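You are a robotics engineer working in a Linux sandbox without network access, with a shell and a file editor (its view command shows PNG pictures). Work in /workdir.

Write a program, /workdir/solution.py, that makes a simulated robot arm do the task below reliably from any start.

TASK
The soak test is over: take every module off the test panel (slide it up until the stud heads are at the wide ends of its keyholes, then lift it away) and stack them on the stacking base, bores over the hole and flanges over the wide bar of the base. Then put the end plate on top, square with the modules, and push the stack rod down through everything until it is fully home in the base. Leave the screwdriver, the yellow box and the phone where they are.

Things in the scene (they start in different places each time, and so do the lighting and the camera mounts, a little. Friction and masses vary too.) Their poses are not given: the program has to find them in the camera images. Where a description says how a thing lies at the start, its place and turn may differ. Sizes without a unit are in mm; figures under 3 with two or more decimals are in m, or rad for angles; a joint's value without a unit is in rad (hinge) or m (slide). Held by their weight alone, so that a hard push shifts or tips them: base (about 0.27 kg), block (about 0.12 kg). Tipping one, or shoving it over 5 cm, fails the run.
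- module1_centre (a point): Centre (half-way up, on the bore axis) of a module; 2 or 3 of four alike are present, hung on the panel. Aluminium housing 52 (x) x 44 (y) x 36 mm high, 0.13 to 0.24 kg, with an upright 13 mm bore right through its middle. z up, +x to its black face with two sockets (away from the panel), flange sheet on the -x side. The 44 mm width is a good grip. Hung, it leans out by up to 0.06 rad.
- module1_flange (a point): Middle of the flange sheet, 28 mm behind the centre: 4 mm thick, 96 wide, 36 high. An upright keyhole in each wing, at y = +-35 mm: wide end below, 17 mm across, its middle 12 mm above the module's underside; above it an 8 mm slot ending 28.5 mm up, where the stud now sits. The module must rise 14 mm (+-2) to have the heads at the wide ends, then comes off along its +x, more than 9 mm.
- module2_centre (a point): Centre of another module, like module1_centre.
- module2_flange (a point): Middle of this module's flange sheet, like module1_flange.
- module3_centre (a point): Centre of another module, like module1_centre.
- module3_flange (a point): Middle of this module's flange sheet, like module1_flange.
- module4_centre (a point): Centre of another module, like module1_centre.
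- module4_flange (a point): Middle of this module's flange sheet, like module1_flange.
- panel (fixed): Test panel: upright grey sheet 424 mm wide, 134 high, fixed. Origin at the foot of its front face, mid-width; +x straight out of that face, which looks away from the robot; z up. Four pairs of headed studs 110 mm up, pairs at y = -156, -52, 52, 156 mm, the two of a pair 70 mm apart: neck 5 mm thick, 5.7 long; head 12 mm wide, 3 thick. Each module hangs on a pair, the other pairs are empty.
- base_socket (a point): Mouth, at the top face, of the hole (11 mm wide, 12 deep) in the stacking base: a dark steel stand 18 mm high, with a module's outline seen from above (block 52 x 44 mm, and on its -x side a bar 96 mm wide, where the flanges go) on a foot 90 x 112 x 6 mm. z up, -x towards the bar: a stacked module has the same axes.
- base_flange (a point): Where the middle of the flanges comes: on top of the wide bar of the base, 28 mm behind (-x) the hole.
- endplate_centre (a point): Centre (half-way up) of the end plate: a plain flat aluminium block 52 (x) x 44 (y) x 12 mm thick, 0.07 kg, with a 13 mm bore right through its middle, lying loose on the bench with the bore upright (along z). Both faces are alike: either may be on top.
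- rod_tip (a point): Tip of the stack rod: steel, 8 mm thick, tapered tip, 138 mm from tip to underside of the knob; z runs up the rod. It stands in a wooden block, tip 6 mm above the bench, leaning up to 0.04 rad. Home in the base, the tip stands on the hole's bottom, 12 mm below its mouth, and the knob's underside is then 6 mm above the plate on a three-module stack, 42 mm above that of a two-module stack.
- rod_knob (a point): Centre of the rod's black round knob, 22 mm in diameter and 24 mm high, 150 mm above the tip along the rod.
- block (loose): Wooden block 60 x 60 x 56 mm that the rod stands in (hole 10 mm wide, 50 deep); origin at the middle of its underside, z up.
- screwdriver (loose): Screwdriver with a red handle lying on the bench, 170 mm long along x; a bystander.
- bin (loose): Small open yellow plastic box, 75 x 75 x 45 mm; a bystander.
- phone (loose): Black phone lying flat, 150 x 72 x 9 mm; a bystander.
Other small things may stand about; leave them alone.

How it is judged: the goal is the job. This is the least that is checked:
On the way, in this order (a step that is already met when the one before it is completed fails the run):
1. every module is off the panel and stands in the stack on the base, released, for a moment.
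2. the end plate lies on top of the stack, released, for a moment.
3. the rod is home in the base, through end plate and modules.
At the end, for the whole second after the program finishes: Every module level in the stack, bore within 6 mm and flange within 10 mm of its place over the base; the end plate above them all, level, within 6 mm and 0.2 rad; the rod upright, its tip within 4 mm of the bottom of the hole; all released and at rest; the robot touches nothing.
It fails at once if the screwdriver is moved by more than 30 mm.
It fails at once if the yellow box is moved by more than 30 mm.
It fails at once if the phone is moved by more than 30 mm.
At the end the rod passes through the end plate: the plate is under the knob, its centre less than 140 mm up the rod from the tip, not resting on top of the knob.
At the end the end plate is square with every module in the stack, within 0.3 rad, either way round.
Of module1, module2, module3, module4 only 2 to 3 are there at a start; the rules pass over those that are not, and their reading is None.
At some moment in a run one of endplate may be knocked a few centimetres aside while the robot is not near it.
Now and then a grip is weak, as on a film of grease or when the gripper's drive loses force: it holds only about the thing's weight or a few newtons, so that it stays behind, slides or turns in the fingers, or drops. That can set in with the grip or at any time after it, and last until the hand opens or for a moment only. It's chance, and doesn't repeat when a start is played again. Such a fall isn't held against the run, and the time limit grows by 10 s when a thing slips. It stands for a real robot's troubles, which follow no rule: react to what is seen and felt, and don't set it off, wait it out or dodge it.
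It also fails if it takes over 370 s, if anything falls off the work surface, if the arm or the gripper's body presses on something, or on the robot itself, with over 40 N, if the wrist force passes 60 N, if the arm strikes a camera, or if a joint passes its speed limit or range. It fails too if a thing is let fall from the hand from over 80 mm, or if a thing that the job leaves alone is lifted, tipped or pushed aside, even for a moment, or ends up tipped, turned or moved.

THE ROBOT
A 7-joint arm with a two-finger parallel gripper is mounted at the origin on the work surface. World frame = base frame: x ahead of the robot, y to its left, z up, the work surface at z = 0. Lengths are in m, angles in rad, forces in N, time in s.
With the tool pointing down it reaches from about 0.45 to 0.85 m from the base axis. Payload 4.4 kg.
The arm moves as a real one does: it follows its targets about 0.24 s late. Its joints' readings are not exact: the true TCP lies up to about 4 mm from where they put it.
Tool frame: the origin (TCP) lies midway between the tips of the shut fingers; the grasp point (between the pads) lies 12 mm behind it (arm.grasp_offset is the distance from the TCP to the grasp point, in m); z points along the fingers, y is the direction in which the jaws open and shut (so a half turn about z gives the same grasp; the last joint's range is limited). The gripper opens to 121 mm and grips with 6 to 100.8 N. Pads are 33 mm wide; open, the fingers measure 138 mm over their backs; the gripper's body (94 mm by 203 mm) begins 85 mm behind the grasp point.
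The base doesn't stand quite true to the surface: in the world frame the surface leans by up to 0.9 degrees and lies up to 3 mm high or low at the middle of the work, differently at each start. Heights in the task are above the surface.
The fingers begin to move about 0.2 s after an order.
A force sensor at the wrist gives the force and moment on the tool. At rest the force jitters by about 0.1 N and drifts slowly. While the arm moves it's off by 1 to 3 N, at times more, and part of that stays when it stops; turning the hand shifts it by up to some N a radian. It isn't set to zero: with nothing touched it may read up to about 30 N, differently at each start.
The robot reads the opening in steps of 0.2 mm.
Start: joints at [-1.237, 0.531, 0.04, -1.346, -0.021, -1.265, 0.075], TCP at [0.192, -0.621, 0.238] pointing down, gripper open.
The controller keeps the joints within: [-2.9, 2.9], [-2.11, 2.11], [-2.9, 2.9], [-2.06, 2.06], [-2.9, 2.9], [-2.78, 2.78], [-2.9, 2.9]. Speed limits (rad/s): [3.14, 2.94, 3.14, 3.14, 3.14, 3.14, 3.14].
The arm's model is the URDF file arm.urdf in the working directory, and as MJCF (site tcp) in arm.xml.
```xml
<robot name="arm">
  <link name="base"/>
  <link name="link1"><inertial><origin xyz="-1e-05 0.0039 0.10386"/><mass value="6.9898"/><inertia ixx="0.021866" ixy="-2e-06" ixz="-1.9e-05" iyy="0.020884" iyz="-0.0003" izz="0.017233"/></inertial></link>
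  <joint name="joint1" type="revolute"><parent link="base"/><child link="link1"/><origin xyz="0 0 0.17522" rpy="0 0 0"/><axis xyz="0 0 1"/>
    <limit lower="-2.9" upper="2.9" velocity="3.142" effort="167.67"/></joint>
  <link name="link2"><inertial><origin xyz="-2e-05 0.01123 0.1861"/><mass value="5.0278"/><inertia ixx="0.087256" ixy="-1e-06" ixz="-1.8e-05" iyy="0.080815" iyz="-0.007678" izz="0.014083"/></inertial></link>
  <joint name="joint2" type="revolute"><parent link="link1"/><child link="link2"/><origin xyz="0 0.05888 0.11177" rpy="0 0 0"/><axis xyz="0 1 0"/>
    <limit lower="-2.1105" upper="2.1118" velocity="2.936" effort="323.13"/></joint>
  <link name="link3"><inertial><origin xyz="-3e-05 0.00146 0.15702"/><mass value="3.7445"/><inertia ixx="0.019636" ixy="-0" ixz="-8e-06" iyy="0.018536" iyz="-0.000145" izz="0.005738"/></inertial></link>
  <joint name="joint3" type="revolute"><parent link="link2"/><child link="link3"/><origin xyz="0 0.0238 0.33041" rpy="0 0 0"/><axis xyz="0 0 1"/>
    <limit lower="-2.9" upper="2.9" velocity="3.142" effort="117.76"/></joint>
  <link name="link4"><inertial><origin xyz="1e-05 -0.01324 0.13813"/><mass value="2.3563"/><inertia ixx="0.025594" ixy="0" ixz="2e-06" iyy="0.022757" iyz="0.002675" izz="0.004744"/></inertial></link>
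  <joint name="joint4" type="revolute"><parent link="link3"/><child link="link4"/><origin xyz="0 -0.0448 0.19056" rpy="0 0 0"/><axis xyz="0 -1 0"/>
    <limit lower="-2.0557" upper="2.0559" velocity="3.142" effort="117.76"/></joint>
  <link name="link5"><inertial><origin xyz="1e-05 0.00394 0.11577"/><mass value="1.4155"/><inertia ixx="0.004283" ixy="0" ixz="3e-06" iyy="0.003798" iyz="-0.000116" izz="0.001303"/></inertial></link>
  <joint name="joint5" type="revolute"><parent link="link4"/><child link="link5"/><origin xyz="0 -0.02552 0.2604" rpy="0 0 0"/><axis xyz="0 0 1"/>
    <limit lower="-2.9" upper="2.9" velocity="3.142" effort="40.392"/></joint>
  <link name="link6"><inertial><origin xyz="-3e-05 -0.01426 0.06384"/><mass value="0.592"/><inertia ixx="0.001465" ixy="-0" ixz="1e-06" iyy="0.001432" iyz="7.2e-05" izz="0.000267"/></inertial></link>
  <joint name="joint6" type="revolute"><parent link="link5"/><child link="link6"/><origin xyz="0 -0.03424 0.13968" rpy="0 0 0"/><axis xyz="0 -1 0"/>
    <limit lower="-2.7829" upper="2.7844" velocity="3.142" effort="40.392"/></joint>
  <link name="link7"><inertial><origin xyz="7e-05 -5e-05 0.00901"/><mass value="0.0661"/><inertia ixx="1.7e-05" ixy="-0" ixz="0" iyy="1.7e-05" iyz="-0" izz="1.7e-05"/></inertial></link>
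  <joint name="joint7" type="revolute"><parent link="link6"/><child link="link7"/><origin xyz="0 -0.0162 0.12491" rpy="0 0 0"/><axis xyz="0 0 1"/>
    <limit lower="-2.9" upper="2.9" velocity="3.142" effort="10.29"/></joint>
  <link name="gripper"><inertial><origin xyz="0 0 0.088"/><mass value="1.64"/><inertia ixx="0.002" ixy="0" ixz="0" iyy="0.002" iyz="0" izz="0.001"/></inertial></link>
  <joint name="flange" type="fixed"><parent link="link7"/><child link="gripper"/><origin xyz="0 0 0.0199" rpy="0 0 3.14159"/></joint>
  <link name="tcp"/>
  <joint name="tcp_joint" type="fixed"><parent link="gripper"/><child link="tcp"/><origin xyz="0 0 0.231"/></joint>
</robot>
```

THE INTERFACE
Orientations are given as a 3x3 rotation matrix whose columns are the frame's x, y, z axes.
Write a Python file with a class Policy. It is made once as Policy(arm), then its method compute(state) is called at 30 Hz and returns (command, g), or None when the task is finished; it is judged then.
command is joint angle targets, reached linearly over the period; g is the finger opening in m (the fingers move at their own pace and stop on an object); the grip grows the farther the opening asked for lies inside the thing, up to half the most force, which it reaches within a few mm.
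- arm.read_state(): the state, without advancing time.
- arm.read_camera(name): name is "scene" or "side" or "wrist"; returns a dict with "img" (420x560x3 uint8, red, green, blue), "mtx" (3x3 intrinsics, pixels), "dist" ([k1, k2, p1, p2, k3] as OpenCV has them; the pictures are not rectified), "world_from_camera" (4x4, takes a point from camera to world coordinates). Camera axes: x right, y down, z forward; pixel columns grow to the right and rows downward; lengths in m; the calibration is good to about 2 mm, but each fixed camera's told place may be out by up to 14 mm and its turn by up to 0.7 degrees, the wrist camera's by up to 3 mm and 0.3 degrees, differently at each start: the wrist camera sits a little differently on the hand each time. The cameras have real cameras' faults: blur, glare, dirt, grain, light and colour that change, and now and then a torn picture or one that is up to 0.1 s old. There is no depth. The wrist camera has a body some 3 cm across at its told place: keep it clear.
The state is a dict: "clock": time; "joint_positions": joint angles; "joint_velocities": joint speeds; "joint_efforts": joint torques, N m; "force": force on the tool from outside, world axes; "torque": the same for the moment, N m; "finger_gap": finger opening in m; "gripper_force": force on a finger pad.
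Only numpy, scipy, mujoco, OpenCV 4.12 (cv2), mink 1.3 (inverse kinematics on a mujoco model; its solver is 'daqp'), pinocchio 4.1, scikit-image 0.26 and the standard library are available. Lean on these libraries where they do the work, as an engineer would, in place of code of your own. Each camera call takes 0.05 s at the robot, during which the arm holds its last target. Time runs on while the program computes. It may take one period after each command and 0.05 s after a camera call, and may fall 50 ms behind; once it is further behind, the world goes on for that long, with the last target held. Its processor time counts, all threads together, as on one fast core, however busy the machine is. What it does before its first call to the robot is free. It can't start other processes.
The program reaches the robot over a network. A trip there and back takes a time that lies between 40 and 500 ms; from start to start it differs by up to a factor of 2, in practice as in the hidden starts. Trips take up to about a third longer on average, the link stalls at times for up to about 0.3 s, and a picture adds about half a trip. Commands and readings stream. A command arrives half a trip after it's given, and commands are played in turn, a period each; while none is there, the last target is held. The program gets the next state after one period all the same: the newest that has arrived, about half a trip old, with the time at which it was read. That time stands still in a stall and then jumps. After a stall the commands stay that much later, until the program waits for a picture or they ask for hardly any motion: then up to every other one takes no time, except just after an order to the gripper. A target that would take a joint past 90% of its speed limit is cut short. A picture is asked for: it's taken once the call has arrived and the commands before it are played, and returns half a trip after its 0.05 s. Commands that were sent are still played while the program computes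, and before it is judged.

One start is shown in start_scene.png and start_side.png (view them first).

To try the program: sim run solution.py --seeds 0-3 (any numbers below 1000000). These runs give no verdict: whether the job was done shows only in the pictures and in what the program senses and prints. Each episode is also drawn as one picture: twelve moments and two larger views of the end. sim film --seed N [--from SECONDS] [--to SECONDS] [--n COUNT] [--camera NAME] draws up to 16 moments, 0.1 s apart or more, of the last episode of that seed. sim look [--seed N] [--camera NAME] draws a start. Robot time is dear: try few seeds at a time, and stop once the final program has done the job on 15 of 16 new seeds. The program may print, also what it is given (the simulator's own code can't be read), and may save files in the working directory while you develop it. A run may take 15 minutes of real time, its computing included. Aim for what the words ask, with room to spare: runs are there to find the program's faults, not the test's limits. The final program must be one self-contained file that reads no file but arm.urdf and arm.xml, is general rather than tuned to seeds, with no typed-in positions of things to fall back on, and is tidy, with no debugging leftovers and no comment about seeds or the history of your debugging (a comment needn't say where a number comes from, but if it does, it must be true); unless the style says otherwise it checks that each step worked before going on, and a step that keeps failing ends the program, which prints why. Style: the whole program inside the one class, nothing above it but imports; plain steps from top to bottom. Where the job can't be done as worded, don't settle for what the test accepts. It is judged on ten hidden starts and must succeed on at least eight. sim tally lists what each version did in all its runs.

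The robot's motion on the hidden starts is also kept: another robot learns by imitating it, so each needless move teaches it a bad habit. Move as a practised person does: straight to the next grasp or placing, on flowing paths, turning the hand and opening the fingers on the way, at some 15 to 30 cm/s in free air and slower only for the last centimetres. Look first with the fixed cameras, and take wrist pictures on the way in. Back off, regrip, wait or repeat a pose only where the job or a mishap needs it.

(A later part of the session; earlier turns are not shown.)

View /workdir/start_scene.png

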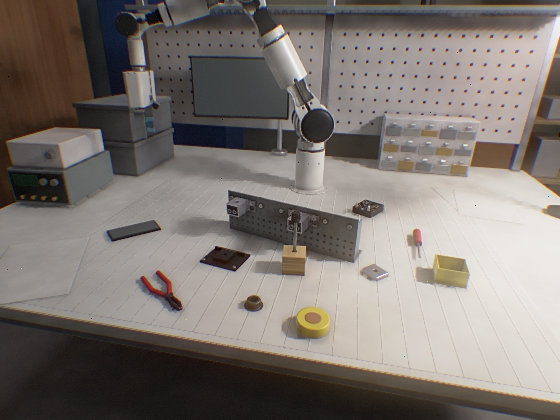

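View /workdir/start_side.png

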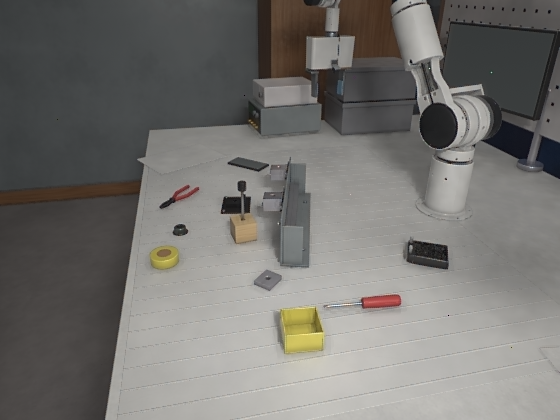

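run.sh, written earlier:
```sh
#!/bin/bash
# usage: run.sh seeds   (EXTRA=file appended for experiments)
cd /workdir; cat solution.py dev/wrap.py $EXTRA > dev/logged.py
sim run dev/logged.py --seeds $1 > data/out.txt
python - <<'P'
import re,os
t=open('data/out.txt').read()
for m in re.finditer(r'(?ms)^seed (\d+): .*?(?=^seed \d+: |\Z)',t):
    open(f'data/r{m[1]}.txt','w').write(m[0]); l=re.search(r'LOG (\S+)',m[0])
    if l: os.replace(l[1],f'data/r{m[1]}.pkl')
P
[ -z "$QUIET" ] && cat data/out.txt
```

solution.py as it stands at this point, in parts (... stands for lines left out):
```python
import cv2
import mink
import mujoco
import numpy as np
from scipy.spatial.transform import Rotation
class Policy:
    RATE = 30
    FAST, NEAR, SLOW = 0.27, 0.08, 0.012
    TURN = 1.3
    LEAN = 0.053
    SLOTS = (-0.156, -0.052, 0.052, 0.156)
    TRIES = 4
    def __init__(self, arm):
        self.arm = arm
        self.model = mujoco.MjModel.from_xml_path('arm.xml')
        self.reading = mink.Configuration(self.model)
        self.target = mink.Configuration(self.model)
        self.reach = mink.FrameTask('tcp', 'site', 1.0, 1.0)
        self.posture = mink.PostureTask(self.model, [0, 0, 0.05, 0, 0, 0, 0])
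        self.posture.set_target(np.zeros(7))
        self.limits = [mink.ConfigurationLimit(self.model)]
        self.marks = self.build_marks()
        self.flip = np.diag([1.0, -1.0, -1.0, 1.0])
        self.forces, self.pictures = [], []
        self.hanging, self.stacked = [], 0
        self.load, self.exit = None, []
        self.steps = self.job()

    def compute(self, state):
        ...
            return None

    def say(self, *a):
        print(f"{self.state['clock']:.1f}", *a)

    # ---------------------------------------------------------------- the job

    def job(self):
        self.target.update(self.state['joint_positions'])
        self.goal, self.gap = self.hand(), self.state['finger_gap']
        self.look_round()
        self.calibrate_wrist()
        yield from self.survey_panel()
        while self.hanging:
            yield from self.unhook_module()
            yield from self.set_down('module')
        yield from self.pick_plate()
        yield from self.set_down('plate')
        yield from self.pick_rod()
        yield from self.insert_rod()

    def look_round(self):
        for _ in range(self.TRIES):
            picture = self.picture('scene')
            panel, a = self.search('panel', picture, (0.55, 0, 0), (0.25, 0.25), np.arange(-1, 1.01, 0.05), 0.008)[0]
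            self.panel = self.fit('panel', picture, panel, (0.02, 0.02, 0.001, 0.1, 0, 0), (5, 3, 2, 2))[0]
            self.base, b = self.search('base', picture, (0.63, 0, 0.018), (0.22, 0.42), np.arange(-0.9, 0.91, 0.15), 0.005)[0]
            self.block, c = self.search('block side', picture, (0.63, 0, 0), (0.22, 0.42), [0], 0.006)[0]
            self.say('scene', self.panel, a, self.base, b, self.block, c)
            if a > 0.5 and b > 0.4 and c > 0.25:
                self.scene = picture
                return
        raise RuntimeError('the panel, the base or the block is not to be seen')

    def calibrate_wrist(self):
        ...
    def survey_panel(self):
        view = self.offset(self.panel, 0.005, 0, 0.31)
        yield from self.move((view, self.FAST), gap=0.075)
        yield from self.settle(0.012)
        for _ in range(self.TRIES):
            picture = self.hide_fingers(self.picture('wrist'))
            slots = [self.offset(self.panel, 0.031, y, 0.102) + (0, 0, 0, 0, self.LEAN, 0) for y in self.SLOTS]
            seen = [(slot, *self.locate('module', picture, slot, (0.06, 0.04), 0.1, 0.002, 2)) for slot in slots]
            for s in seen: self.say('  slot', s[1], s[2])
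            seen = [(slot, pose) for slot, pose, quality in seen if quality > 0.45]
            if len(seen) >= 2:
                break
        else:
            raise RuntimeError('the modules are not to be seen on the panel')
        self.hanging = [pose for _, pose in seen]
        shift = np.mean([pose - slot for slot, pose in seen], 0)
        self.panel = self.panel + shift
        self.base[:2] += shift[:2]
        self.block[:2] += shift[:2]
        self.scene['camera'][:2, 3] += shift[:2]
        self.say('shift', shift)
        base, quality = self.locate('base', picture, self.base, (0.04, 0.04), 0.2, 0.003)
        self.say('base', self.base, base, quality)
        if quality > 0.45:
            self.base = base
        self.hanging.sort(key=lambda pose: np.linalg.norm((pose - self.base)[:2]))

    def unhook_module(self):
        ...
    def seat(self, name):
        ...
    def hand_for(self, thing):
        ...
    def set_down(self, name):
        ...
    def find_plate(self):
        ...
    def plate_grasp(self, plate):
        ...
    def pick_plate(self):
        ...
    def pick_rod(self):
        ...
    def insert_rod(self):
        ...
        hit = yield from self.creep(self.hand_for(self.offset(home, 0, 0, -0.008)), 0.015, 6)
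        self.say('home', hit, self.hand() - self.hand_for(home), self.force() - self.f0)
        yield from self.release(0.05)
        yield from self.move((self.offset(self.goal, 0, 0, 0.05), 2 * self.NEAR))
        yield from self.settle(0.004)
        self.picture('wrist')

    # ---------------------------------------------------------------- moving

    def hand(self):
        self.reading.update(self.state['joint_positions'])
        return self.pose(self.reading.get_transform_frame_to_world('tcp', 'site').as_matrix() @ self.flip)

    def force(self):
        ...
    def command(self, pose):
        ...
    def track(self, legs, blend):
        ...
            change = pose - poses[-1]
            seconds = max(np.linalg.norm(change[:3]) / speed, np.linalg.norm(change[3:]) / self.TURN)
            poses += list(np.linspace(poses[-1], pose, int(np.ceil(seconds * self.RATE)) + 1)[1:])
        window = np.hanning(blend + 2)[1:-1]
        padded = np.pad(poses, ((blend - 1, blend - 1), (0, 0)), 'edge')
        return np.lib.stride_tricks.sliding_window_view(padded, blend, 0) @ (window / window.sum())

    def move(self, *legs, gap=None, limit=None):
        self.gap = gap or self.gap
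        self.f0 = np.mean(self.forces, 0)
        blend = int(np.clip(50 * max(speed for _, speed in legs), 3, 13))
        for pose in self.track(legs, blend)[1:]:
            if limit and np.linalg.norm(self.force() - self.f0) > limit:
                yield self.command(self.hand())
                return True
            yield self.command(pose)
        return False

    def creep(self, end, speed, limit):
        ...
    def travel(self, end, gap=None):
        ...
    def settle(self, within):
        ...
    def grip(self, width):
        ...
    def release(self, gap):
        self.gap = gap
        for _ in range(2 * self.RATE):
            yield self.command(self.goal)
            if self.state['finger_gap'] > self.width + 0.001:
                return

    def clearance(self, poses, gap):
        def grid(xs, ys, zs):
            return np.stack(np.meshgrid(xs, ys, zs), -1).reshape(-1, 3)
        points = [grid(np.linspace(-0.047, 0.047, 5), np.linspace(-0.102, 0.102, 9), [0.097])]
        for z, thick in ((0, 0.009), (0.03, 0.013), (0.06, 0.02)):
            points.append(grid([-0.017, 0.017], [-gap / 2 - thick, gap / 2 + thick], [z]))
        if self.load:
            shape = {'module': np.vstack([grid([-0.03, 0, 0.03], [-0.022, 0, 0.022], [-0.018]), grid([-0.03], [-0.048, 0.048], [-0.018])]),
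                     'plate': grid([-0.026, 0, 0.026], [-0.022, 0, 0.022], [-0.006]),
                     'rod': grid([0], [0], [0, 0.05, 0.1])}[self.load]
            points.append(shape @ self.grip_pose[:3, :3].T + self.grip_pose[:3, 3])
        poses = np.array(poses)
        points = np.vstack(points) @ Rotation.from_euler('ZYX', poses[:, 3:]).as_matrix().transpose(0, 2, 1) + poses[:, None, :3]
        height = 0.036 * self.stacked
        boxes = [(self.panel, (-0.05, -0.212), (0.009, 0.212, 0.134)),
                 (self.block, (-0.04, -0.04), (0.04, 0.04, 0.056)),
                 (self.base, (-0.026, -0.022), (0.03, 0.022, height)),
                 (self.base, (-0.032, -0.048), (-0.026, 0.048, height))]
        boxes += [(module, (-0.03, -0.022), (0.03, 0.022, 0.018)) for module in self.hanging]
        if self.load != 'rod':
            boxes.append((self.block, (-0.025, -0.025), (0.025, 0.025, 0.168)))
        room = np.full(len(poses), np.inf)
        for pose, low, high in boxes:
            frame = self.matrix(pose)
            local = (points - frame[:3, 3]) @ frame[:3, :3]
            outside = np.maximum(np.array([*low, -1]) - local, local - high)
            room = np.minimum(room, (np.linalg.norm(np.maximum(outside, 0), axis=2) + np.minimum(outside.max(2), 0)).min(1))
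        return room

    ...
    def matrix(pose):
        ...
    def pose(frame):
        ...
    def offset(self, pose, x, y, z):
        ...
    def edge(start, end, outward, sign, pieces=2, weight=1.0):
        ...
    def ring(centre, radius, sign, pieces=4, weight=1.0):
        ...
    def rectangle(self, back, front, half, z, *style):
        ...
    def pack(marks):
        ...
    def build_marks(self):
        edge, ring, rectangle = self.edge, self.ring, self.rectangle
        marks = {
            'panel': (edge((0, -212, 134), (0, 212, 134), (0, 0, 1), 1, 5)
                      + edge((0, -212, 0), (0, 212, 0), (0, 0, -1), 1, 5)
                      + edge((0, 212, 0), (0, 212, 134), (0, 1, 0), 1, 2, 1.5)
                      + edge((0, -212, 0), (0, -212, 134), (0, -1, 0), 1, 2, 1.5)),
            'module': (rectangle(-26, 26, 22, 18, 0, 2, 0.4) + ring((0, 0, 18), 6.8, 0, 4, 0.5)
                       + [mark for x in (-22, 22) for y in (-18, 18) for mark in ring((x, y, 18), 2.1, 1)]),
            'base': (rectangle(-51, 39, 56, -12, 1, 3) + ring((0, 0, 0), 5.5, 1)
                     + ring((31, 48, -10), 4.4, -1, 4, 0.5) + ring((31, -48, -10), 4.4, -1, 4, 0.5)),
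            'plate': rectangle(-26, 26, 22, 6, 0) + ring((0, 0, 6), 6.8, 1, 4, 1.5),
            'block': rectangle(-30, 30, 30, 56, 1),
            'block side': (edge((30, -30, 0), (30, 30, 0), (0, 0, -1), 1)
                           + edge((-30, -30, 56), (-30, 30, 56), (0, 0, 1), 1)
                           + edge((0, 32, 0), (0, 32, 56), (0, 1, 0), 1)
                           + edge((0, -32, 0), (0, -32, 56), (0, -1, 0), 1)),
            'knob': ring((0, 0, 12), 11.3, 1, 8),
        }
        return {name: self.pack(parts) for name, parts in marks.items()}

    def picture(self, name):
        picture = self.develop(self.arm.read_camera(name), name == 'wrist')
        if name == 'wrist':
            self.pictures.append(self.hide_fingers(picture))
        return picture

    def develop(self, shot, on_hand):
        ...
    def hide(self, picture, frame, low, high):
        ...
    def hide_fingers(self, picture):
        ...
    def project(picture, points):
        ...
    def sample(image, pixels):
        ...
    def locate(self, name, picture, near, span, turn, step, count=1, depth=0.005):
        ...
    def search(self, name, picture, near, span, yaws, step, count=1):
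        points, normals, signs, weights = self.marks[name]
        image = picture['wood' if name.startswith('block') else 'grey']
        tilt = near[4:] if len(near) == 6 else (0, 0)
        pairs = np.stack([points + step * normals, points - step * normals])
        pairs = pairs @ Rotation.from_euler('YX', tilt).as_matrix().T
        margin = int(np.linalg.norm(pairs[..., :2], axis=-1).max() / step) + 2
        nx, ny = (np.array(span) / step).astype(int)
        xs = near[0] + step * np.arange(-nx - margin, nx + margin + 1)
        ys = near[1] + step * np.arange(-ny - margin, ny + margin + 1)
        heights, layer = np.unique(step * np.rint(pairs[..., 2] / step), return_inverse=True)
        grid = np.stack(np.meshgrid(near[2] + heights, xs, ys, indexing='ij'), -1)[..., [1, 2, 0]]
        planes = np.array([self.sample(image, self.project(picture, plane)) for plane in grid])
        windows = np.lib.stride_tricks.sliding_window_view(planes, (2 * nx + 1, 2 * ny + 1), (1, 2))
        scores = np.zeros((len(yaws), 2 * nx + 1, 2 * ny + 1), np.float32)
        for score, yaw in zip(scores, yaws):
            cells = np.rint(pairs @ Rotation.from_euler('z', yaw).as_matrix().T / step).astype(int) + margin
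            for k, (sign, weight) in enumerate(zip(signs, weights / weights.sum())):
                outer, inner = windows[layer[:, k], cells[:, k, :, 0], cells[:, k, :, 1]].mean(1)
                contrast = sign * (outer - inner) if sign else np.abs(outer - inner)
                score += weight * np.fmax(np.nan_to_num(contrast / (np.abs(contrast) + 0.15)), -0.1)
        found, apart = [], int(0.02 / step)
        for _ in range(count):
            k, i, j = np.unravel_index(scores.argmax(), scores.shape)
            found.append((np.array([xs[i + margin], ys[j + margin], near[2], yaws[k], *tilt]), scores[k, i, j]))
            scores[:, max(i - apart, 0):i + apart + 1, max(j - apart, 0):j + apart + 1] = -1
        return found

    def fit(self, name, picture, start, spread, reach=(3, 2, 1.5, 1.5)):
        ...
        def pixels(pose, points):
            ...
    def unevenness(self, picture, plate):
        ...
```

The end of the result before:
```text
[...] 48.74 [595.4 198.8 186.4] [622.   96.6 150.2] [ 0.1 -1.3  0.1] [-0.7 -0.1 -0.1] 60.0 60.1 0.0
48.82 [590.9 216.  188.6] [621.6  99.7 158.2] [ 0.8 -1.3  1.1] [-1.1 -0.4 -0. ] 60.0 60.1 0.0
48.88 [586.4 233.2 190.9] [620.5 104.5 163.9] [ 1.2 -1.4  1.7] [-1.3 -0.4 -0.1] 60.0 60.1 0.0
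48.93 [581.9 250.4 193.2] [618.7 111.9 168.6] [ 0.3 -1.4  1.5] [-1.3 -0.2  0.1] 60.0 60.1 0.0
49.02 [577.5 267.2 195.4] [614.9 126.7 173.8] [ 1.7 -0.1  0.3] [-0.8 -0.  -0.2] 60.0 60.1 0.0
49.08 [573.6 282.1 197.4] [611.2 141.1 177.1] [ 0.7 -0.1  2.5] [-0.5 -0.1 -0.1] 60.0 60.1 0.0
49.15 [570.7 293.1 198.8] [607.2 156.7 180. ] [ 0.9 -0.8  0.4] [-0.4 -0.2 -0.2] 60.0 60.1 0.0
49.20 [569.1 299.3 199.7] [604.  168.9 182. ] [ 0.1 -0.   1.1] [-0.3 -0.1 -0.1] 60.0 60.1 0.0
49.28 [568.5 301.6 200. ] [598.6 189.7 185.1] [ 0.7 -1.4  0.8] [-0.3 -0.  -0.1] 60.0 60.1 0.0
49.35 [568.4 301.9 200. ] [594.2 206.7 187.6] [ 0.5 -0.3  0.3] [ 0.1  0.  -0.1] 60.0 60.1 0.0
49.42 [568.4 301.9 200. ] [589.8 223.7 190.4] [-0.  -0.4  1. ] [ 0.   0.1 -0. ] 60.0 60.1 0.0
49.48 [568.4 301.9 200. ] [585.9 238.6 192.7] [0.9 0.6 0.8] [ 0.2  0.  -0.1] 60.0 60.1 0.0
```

```bash
cd /workdir; python - <<'E'
s=open('solution.py').read()
a=s.index("    def job(self):"); b=s.index("    def look_round(self):")
s=s[:a]+'''    def job(self):
        self.target.update(self.state['joint_positions'])
        self.goal, self.gap = self.hand(), self.state['finger_gap']
        self.look_round()
        self.calibrate_wrist()
        yield from self.survey_panel()
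        while self.hanging:
            yield from self.stack('module', self.hanging[0])
            self.stacked += 1
        yield from self.stack('plate', self.plate)
        for _ in range(self.TRIES + 2):
            if not (yield from self.fetch_rod()):
                continue
            bore = self.find_bore()
            if bore is None:
                yield from self.return_rod()
                yield from self.stack('plate', None)
            elif (yield from self.push_rod_home(bore)):
                return
        raise RuntimeError('the rod does not get home')

'''+s[b:]
a=s.index("        base, quality = self.locate('base', picture, self.base, (0.04"); b=s.index("    # ---------------------------------------------------------------- moving")
s=s[:a]+'''        base, quality = self.locate('base', picture, self.base, 0.04, 0.2, 0.003)
        self.say('base', self.base, base, quality)
        if quality > 0.5:
            self.base = base
        self.hanging.sort(key=lambda pose: np.linalg.norm((pose - self.base)[:2]))
        self.plate = self.find_on_bench('plate', picture)
        if self.plate is None:
            found = self.search('plate', self.scene, (0.63, 0, 0.006), (0.22, 0.42), np.arange(0, 3.1, 0.26), 0.003, 20)
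            score, plate = max(((score - self.unevenness(self.scene, pose), pose) for pose, score in found), key=lambda f: f[0])
            self.say('scene plate', plate, score)
            if score > 0.33:
                self.plate = self.fit('plate', self.scene, plate, (0.004, 0.004, 0, 0.1, 0, 0))[0]

    def stack(self, name, pose):
        for _ in range(self.TRIES + 2):
            if pose is None:
                pose = yield from self.look_for(name)
            hangs = bool(self.hanging) and pose is self.hanging[0]
            held = yield from (self.unhook() if hangs else self.pick_up(name, pose))
            if held and (yield from self.set_down(name)):
                return
            pose = self.hanging[0] if hangs and not held else None
        raise RuntimeError(f'the {name} does not get onto the stack')

    def unhook(self):
        module = self.hanging[0]
        yield from self.travel(self.offset(module, -0.006, 0, 0.04), gap=0.072)
        module = yield from self.sight('module', module, 0.014, 0.05, 0.0015)
        if module is None:
            self.last_seen = self.hanging.pop(0)
            self.slot = None
            return False
        self.hanging[0] = module
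        grasp = self.offset(module, -0.002, 0, -0.004)
        yield from self.move((self.offset(grasp, 0, 0, 0.005), self.NEAR), (grasp, 0.03), gap=0.056)
        raised = grasp + (0, 0, 0.014, 0, 0, 0)
        out = np.array([np.cos(grasp[3]), np.sin(grasp[3]), 0, 0, 0, 0])
        free = yield from self.grip('module', module, 0.044)
        if free:
            free = not (yield from self.move((raised - (0, 0, 0.002, 0, 0, 0), 0.04), (raised, 0.012), stop=self.weak))
        if free:
            free = not (yield from self.creep(raised + 0.008 * out, 0.014, 0.005, 10, self.weak))
            self.say('out', free, self.force() - self.f0)
            if not free:
                yield from self.creep(raised, 0.014, 0.005, 40)
        if not free:
            self.say('SLIP at studs')
            yield from self.release(0.072, 0.04)
            return False
        self.slot = self.hanging.pop(0)
        self.exit = [(raised + 0.015 * out, 0.04), (raised + 0.03 * out, 0.1)]
        return True

    def plan_grasp(self, name, thing):
        options = []
        for quarter in range(-6, 7, 1) if name == 'plate' else (-4, 0, 4):
            width = 0.052 if quarter % 2 else 0.044
            for tilt in (0, 0.25, -0.25, 0.5, -0.5) + (0.7,) * (name == 'module'):
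                rise = -0.004 if name == 'module' else -0.0025 + 0.015 * abs(np.sin(tilt))
                grasp = np.array([*thing[:2], thing[2] + rise, thing[3] + quarter * np.pi / 2, tilt, 0])
                if abs(grasp[3] - np.arctan2(grasp[1], grasp[0])) < 2.75:
                    options.append((grasp, width))
        costs = []
        for grasp, width in options:
            room = self.clearance([grasp, self.offset(grasp, 0, 0, 0.02)], width + 0.02, 0.012).min()
            refused = sum(np.linalg.norm(grasp[3:] - other[3:]) < 0.3 for other in self.refused)
            costs.append(abs(grasp[3] - self.goal[3]) + 3 * abs(grasp[4]) + 250 * max(0.012 - room, 0) + 5 * refused)
        self.say('grasp', options[np.argmin(costs)], min(costs))
        return options[np.argmin(costs)]

    def pick_up(self, name, thing):
        grasp, width = self.plan_grasp(name, thing)
        hover = self.offset(grasp * (1, 1, 1, 1, 0, 0), -0.025, 0, 0.08)
        while self.clearance([hover], width + 0.04)[0] < 0.015:
            hover[2] += 0.01
        self.last_seen = thing
        yield from self.travel(hover, gap=width + 0.04)
        thing = yield from self.sight(name, thing, 0.08 if name == 'plate' else 0.02, np.pi / 2 if name == 'plate' else 0.2, 0.002)
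        if thing is None:
            return False
        self.last_seen = thing
        grasp, width = self.plan_grasp(name, thing)
        last = [(self.offset(grasp, 0, 0, 0.006), 0.06), (grasp, 0.025)]
        if (yield from self.travel(self.offset(grasp, 0, 0, 0.035), last, gap=width + 0.018, stop=self.pressed(10))):
            self.say('BLOCKED')
            self.refused.append(grasp)
            self.exit = [(self.offset(self.goal, 0, 0, 0.04), self.NEAR)]
            return False
        if not (yield from self.grip(name, thing, width)):
            yield from self.release(width + 0.02, 0.04)
            return False
        self.exit = [(self.offset(grasp, 0, 0, 0.055), 0.14)]
        return True

    def seat(self, name):
        return self.base + (0, 0, 0.036 * self.stacked + {'module': 0.018, 'plate': 0.006}[name], 0, 0, 0)

    def hand_for(self, thing, rise=0):
        hand = self.pose(self.matrix(thing + (0, 0, rise, 0, 0, 0)) @ np.linalg.inv(self.matrix(self.in_hand)))
        bearing = np.arctan2(hand[1], hand[0])
        hand[3] = bearing + (hand[3] - bearing + np.pi) % (2 * np.pi) - np.pi
        return hand

    def set_down(self, name):
        turns = [np.array([0, 0, 0, turn, 0, 0]) for turn in ((0, np.pi) if name == 'plate' else (0,))]
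        hands = [self.hand_for(self.seat(name) + turn) for turn in turns]
        turn = turns[np.argmin([abs(h[3] - self.goal[3]) + 10 * (abs(h[3] - np.arctan2(h[1], h[0])) > 2.7) for h in hands])]
        self.say('room at seat', self.clearance([self.hand_for(self.seat(name) + turn)], 0.066, 0.03))
        if not (yield from self.carry(self.hand_for(self.seat(name) + turn, 0.03))):
            return False
        for _ in range(self.TRIES):
            picture = self.picture('wrist')
            steady = self.check_hold(picture)
            view = self.hide(self.hide_fingers(picture), picture['hand'] @ self.matrix(self.in_hand), (-0.03, -0.024, -0.018), (0.03, 0.024, 0.018))
            base, quality = self.locate('base', view, self.base, 0.04, 0.25, 0.002)
            self.say('base', base - self.base, quality)
            if self.stacked or quality > 0.42:
                break
        else:
            raise RuntimeError('the base is not to be seen')
        if not self.stacked:
            self.base = base
        elif quality > 0.45 and np.linalg.norm((base - self.base)[:2]) > 0.004:
            self.base[[0, 1, 3]] = base[[0, 1, 3]]
        seat = self.seat(name) + turn
        if steady:
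            yield from self.move((self.hand_for(seat, 0.012), self.NEAR), (self.hand_for(seat, 0.002), 0.035), stop=self.pressed(8))
        else:
            yield from self.move((self.hand_for(seat, 0.022), self.NEAR))
        touched = yield from self.creep(self.hand_for(seat, -0.007), 0.006 if steady else 0.01, 0.003 if steady else 0.005, 3.5)
        low = (self.hand() - self.hand_for(seat))[2]
        self.say('touch', touched, low, self.force() - self.f0)
        if touched and name == 'module' and abs(low) < 0.004:
            self.base[2] += low / (1 + self.stacked)
        yield from self.release(self.width + 0.022, 0.04)
        self.last_seen = seat
        for _ in range(2):
            placed, quality = self.locate(name, self.picture('wrist'), self.seat(name) + turn, 0.01, 0, 0.001, depth=0.002)
            error = placed - self.seat(name) - turn
            self.say('placed', error, quality)
            if quality > 0.38 and np.linalg.norm(error[:2]) < 0.0025 and abs(error[2]) < 0.005 and abs(error[3]) < 0.08:
                return True
        return False

    def check_hold(self, picture):
        view = picture | {'camera': np.linalg.inv(picture['hand']) @ picture['camera']}
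        held, quality = self.fit(self.load, view, self.in_hand, (0.001, 0.0003, 0.0007, 0, 0, 0))
        self.say('held', held - self.in_hand, quality)
        if quality > (0.55 if self.load == 'module' else 0.35) and np.linalg.norm((held - self.in_hand)[:3]) < 0.002:
            self.in_hand = held
            return True
        fits = [self.locate(self.load, view, self.in_hand - (0, 0, slide, 0, 0, 0), (0.012, 0.001), 0, 0.001) for slide in (0, 0.005, 0.01, 0.015)]
        held, quality = max(fits, key=lambda fit: fit[1])
        self.say('SLID', held - self.in_hand, quality)
        if quality > 0.45:
            self.in_hand[[0, 2]] = held[[0, 2]]
        return False

    def look_for(self, name):
        self.say('LOOK FOR', name, self.last_seen)
        spots = [self.last_seen[:2]] + [self.offset(self.panel, x, y, 0)[:2] for x, y in ((0.12, 0), (0.14, 0.2), (0.26, 0.1), (0.26, -0.1), (0.14, -0.2))]
        for spot in spots:
            view = self.offset(np.array([*spot, 0.27, self.panel[3], 0, 0]), -0.03, 0, 0)
            yield from self.travel(view, gap=0.12)
            yield from self.settle(0.005)
            picture = self.hide_fingers(self.picture('wrist'))
            if name == 'module' and self.slot is not None:
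                pose, quality = self.locate(name, picture, self.slot, 0.015, 0.1, 0.002)
                self.say('  on slot?', quality)
                if quality > 0.48:
                    self.hanging.insert(0, pose)
                    return pose
            pose, quality = self.locate(name, picture, self.seat(name), 0.03, np.pi / 2, 0.002, 2, depth=0.002)
            self.say('  on stack?', pose, quality)
            if quality > 0.48 and not (name == 'plate' and self.screws_show(picture)):
                return pose
            pose = self.find_on_bench(name, picture)
            if pose is not None:
                return pose
        raise RuntimeError(f'the {name} is not to be found')

    def find_on_bench(self, name, picture):
        for module in self.hanging:
            picture = self.hide(picture, self.matrix(module), (-0.03, -0.022, -0.018), (0.026, 0.022, 0.018))
        picture = self.hide(picture, self.matrix(self.base), (-0.026, -0.022, 0), (0.026, 0.022, 0.036 * self.stacked))
        near = (*picture['camera'][:2, 3], self.base[2] - (0 if name == 'module' else 0.012))
        yaws = np.arange(0, np.pi, 0.13 if name == 'module' else 0.2)
        found = self.search(name, picture, near, (0.25, 0.33), yaws, 0.002 if name == 'module' else 0.003, 10)
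        if name == 'plate':
            found = sorted(found, key=lambda f: self.unevenness(picture, f[0]) - f[1])[:5]
        fits = [self.fit(name, picture, pose + (0, 0, 0, turn, 0, 0), (0.004, 0.004, 0.005, 0.15, 0, 0), (4, 3, 2, 1.5))
                for pose, _ in found[:5] for turn in ((0, np.pi / 2) if name == 'plate' else (0,))]
        pose, quality = max(fits, key=lambda fit: fit[1])
        self.say('  on bench?', pose, quality)
        if quality < 0.48:
            return None
        if name == 'module':
            ends = [pose, pose + (0, 0, 0, np.pi, 0, 0)]
            pose = max(ends, key=lambda end: self.fit('flange', picture, end, np.zeros(6), (2,))[1])
        return pose

    def screws_show(self, picture):
        quality = self.locate('screws', picture, self.seat('module') - (0, 0, 0.036, 0, 0, 0), 0.004, 0, 0.001, depth=0.002)[1]
        self.say('  screws', quality)
        return quality > 0.55

    def fetch_rod(self):
        yaw = self.goal[3]
        yield from self.travel(self.offset(np.array([*self.block[:2], 0.2, yaw, 0, 0]), -0.04, 0, 0), gap=0.06)
        block = yield from self.sight('block', self.block, 0.045, np.pi / 4, 0.002, 0.35)
        if block is None:
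            raise RuntimeError('the block is not to be seen')
        self.block = block
        knob, quality = self.locate('knob', self.latest, block + (0, 0, 0.156, 0, 0, 0), 0.012, 0, 0.001, depth=0)
        self.say('knob', knob - block, quality)
        if quality < 0.45:
            raise RuntimeError('the rod is not in the block')
        axis = Rotation.from_euler('z', -yaw).apply(knob[:3] - block[:3] - (0, 0, 0.031))
        knob[3:] = yaw, axis[0] / axis[2], -axis[1] / axis[2]
        grasp = self.offset(knob, 0, 0, -0.011)
        yield from self.move((self.offset(grasp, 0, 0, 0.035), 0.16), (self.offset(grasp, 0, 0, 0.005), self.NEAR), (grasp, 0.03), gap=0.038)
        if not (yield from self.grip('rod', self.offset(knob, 0, 0, -0.15), 0.021)):
            yield from self.release(0.05, 0.04)
            return False
        self.exit = [(self.offset(grasp, 0, 0, 0.03), 0.1), (self.offset(grasp, 0, 0, 0.085), 0.16)]
        above = np.array([*self.seat('plate')[:3], yaw, 0, 0])
        return (yield from self.carry(self.hand_for(self.offset(above, -0.012, 0, 0.024))))

    def find_bore(self):
        for _ in range(2):
            picture = self.picture('wrist')
            tip = picture['hand'] @ self.matrix(self.in_hand)
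            self.say('tip', self.pose(tip), self.in_hand)
            view = self.hide(self.hide_fingers(picture), tip, (-0.005, -0.005, -0.002), (0.005, 0.005, 0.14))
            plate, quality = self.locate('plate', view, self.seat('plate'), 0.012, 0.1, 0.001, depth=0.001)
            error = plate - self.seat('plate')
            self.say('bore', error, quality, 'base', self.locate('base', view, self.base, 0.01, 0, 0.002, depth=0.001)[0] - self.base)
            if quality > 0.38 and np.linalg.norm(error[:2]) < 0.0045 and abs(error[3]) < 0.12 and not self.screws_show(view):
                return plate[:3] + (0, 0, 0.006)
        return None

    def lower_rod(self, mouth, bottom):
        yaw = self.pose(self.matrix(self.goal) @ self.matrix(self.in_hand))[3]
        mouth, bottom = np.array([*mouth, yaw, 0, 0]), np.array([*bottom, yaw, 0, 0])
        yield from self.move((self.hand_for(mouth, 0.012), self.NEAR), (self.hand_for(mouth, 0.002), 0.035))
        if (yield from self.creep(self.hand_for(mouth, -0.009), 0.012, 0.0055, 6)):
            self.say('ROD hits mouth')
            return False
        if (yield from self.move((self.hand_for(bottom, 0.028), self.NEAR), (self.hand_for(bottom, 0.013), 0.04), stop=self.pressed(10))):
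            self.say('ROD hits inside')
            return False
        touched = yield from self.creep(self.hand_for(bottom, -0.009), 0.011, 0.0055, 6)
        short = (self.hand() - self.hand_for(bottom))[2]
        self.say('bottom', touched, short, self.force() - self.f0)
        return short < 0.005

    def return_rod(self):
        self.say('RETURN ROD')
        mouth = np.array([*self.block[:2], self.block[2] + 0.056, self.goal[3], 0, 0])
        self.exit = [(self.offset(self.goal, 0, 0, 0.01), self.NEAR)]
        if (yield from self.carry(self.hand_for(mouth, 0.02))):
            if not (yield from self.lower_rod(mouth[:3], mouth[:3] - (0, 0, 0.05))):
                raise RuntimeError('the rod does not go back into the block')
            yield from self.release(0.05, 0.04)
        self.last_seen = self.base

    def push_rod_home(self, bore):
        if not (yield from self.lower_rod(bore, np.array([*(bore[:2] + self.base[:2]) / 2, self.base[2] - 0.012]))):
            raise RuntimeError('the rod sticks')
        yield from self.release(0.05, 0)
        yield from self.move((self.offset(self.goal, 0, 0, 0.045), 0.16))
        yield from self.settle(0.005)
        knob, quality = self.locate('knob', self.picture('wrist'), self.base + (0, 0, 0.138, 0, 0, 0), 0.008, 0, 0.001, depth=0.01)
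        self.say('DONE', knob - self.base, quality)
        return True

'''+s[b:]
a=s.index("    def move(self"); b=s.index("    def clearance(")
s=s[:a]+'''    def pressed(self, limit):
        rest = np.mean(self.forces, 0)
        self.f0 = rest
        return lambda: np.linalg.norm(self.force() - rest) > limit

    def weak(self):
        return self.state['gripper_force'] < 10

    def lost(self):
        return self.state['finger_gap'] < self.width - 0.0025

    def move(self, *legs, gap=None, stop=None):
        blend = int(np.clip(50 * max(speed for _, speed in legs), 3, 13))
        start = self.goal
        for pose in self.track(legs, blend)[1:]:
            if gap and (gap > self.gap or not self.exit or np.linalg.norm((pose - start)[:3]) > 0.05):
                self.gap = gap
            if stop and stop():
                if not self.load or not self.weak():
                    yield self.command(self.hand())
                self.exit = []
                return True
            yield self.command(pose)
        self.exit = []
        return False

    def creep(self, end, speed, leash, limit, stop=None):
        pressed, start = self.pressed(limit), self.goal
        length = np.linalg.norm((end - start)[:3]) + 1e-9
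        way, sent = (end - start) / length, 0
        for _ in range(int(self.RATE * (3 + length / 0.004))):
            done = (self.hand() - start)[:3] @ way[:3]
            if pressed() or (stop and stop()):
                yield self.command(start + min(done, sent) * way)
                return True
            if sent >= length:
                break
            sent = min(sent + speed / self.RATE, max(done, 0) + leash, length)
            yield self.command(start + sent * way)
        return False

    def travel(self, end, then=(), gap=None, stop=None):
        start = self.exit[-1][0] if self.exit else self.goal
        routes = [[]]
        for rise in np.arange(0, 0.17, 0.02):
            for share in (0.35, 0.15, 0):
                vias = [start + share * (end - start), end + share * (start - end)]
                for via in vias:
                    via[2] = max(start[2], end[2]) + rise
                routes.append(vias)
        routes.sort(key=lambda vias: np.linalg.norm(np.diff(np.array([start, *vias, end])[:, :3], axis=0), axis=1).sum())
        opening = max(gap or 0, self.gap)
        ends = np.array([self.goal, end])
        room = self.clearance(ends, opening)
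        best = (-np.inf, None)
        for vias in routes:
            legs = self.exit + [(pose, self.FAST) for pose in (*vias, end)]
            track = self.track(legs, 19)[::2]
            away = np.linalg.norm(track[:, None, :2] - ends[:, :2], axis=2)
            spare = (self.clearance(track, opening) - np.minimum((room - 0.004 + 0.2 * away).min(1), 0.018)).min()
            if spare > best[0] + 0.001 or spare > 0:
                best = (spare, legs)
            if spare > 0:
                break
        else:
            self.say('no clear route', room, best[0])
        return (yield from self.move(*best[1], *then, gap=gap, stop=stop))

    def carry(self, end):
        start = self.goal

        def slipping():
            if not self.weak():
                self.last_seen = self.hand()
            at_source = self.load != 'module' and np.linalg.norm((self.goal - start)[:3]) < 0.03
            return self.lost() or (self.weak() and at_source and np.allclose(start, self.gripped_at))

        if not (yield from self.travel(end, stop=slipping)):
            yield from self.settle(0.004)
            if not self.lost():
                return True
        self.say('SLIP', self.load, self.state['finger_gap'], self.state['gripper_force'], self.last_seen)
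        if not self.lost():
            yield from self.move((start + (0, 0, 0.001, 0, 0, 0), 0.04))
        yield from self.release(self.width + 0.025, 0.04)
        return False

    def settle(self, within):
        for _ in range(self.RATE):
            if np.linalg.norm((self.hand() - self.goal)[:3]) < within:
                return
            yield self.command(self.goal)

    def grip(self, name, thing, width):
        self.load, self.width, self.gap = name, width, width - 0.005
        self.in_hand = self.pose(np.linalg.inv(self.matrix(self.goal)) @ self.matrix(thing))
        self.in_hand[1] = 0
        self.gripped_at = self.last_seen = self.goal
        self.f0 = np.mean(self.forces, 0)
        for _ in range(self.RATE + self.RATE // 2):
            yield self.command(self.goal)
            if self.state['gripper_force'] > 20 or self.lost():
                break
        self.say('grip', self.state['finger_gap'], self.state['gripper_force'], self.force() - self.f0)
        return abs(self.state['finger_gap'] - width) < 0.0025 and not self.weak()

    def release(self, gap, rise):
        self.load, self.gap = None, gap
        for _ in range(2 * self.RATE):
            yield self.command(self.goal)
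            if self.state['finger_gap'] > self.width + 0.001 and self.state['gripper_force'] < 1:
                break
        self.exit = [(self.offset(self.goal, 0, 0, rise), 0.16)] if rise else []

    def sight(self, name, near, span, turn, step, enough=0.45):
        yield from self.settle(0.004)
        before = near
        for attempt in range(3):
            self.latest = self.hide_fingers(self.picture('wrist'))
            pose, quality = self.locate(name, self.latest, near, span, turn, step, 2)
            self.say('sight', name, pose, pose - near, quality, (self.pose(self.latest['hand']) - self.goal)[:3])
            if quality > enough and (name != 'module' or attempt == 2 or np.linalg.norm((pose - before)[:2]) < 0.007):
                return pose
            before = pose
        return None

'''+s[b:]
def rep(a,b):
    global s
    assert s.count(a)>=1,a
    s=s.replace(a,b)
rep("def clearance(self, poses, gap):","def clearance(self, poses, gap, skip=0):")
rep("""        for z, thick in ((0, 0.009), (0.03, 0.013), (0.06, 0.02)):
""","""        for z, thick in ((skip, 0.009), (0.03, 0.013), (0.06, 0.02)):
""")
rep("        if self.load:\n            shape","        if self.load and not skip:\n            shape")
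rep("points.append(shape @ self.grip_pose[:3, :3].T + self.grip_pose[:3, 3])","points.append(Rotation.from_euler('ZYX', self.in_hand[3:]).apply(shape) + self.in_hand[:3])")
rep("        if self.load != 'rod':\n","        if self.load != 'rod':\n")
rep("self.load, self.exit = None, []","self.load, self.exit, self.refused, self.slot = None, [], [], None")
rep("self.forces, self.pictures = [], []","self.forces = []")
rep("""        picture = self.develop(self.arm.read_camera(name), name == 'wrist')
        if name == 'wrist':
            self.pictures.append(self.hide_fingers(picture))
        return picture
""","""        return self.develop(self.arm.read_camera(name), name == 'wrist')
""")
rep("nx, ny = (np.array(span) / step).astype(int)","nx, ny = (np.ones(2) * span / step).astype(int)")
rep("""            'base': (rect""","""            'screws': [mark for x in (-22, 22) for y in (-18, 18) for mark in ring((x, y, 18), 2.1, 1)],
            'flange': [mark for s in (1, -1) for x, out in ((-26, 1), (-30, -1))
                       for mark in edge((x, s * 26, 18), (x, s * 47, 18), (out, 0, 0), 1)],
            'base': (rect""")
rep("""        self.hanging = [pose for _, pose in seen]
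""","""        self.hanging = [pose for _, pose in seen]
        self.last_seen = self.base
""")
open('solution.py','w').write(s)
E
time dev/run.sh 10-13
```

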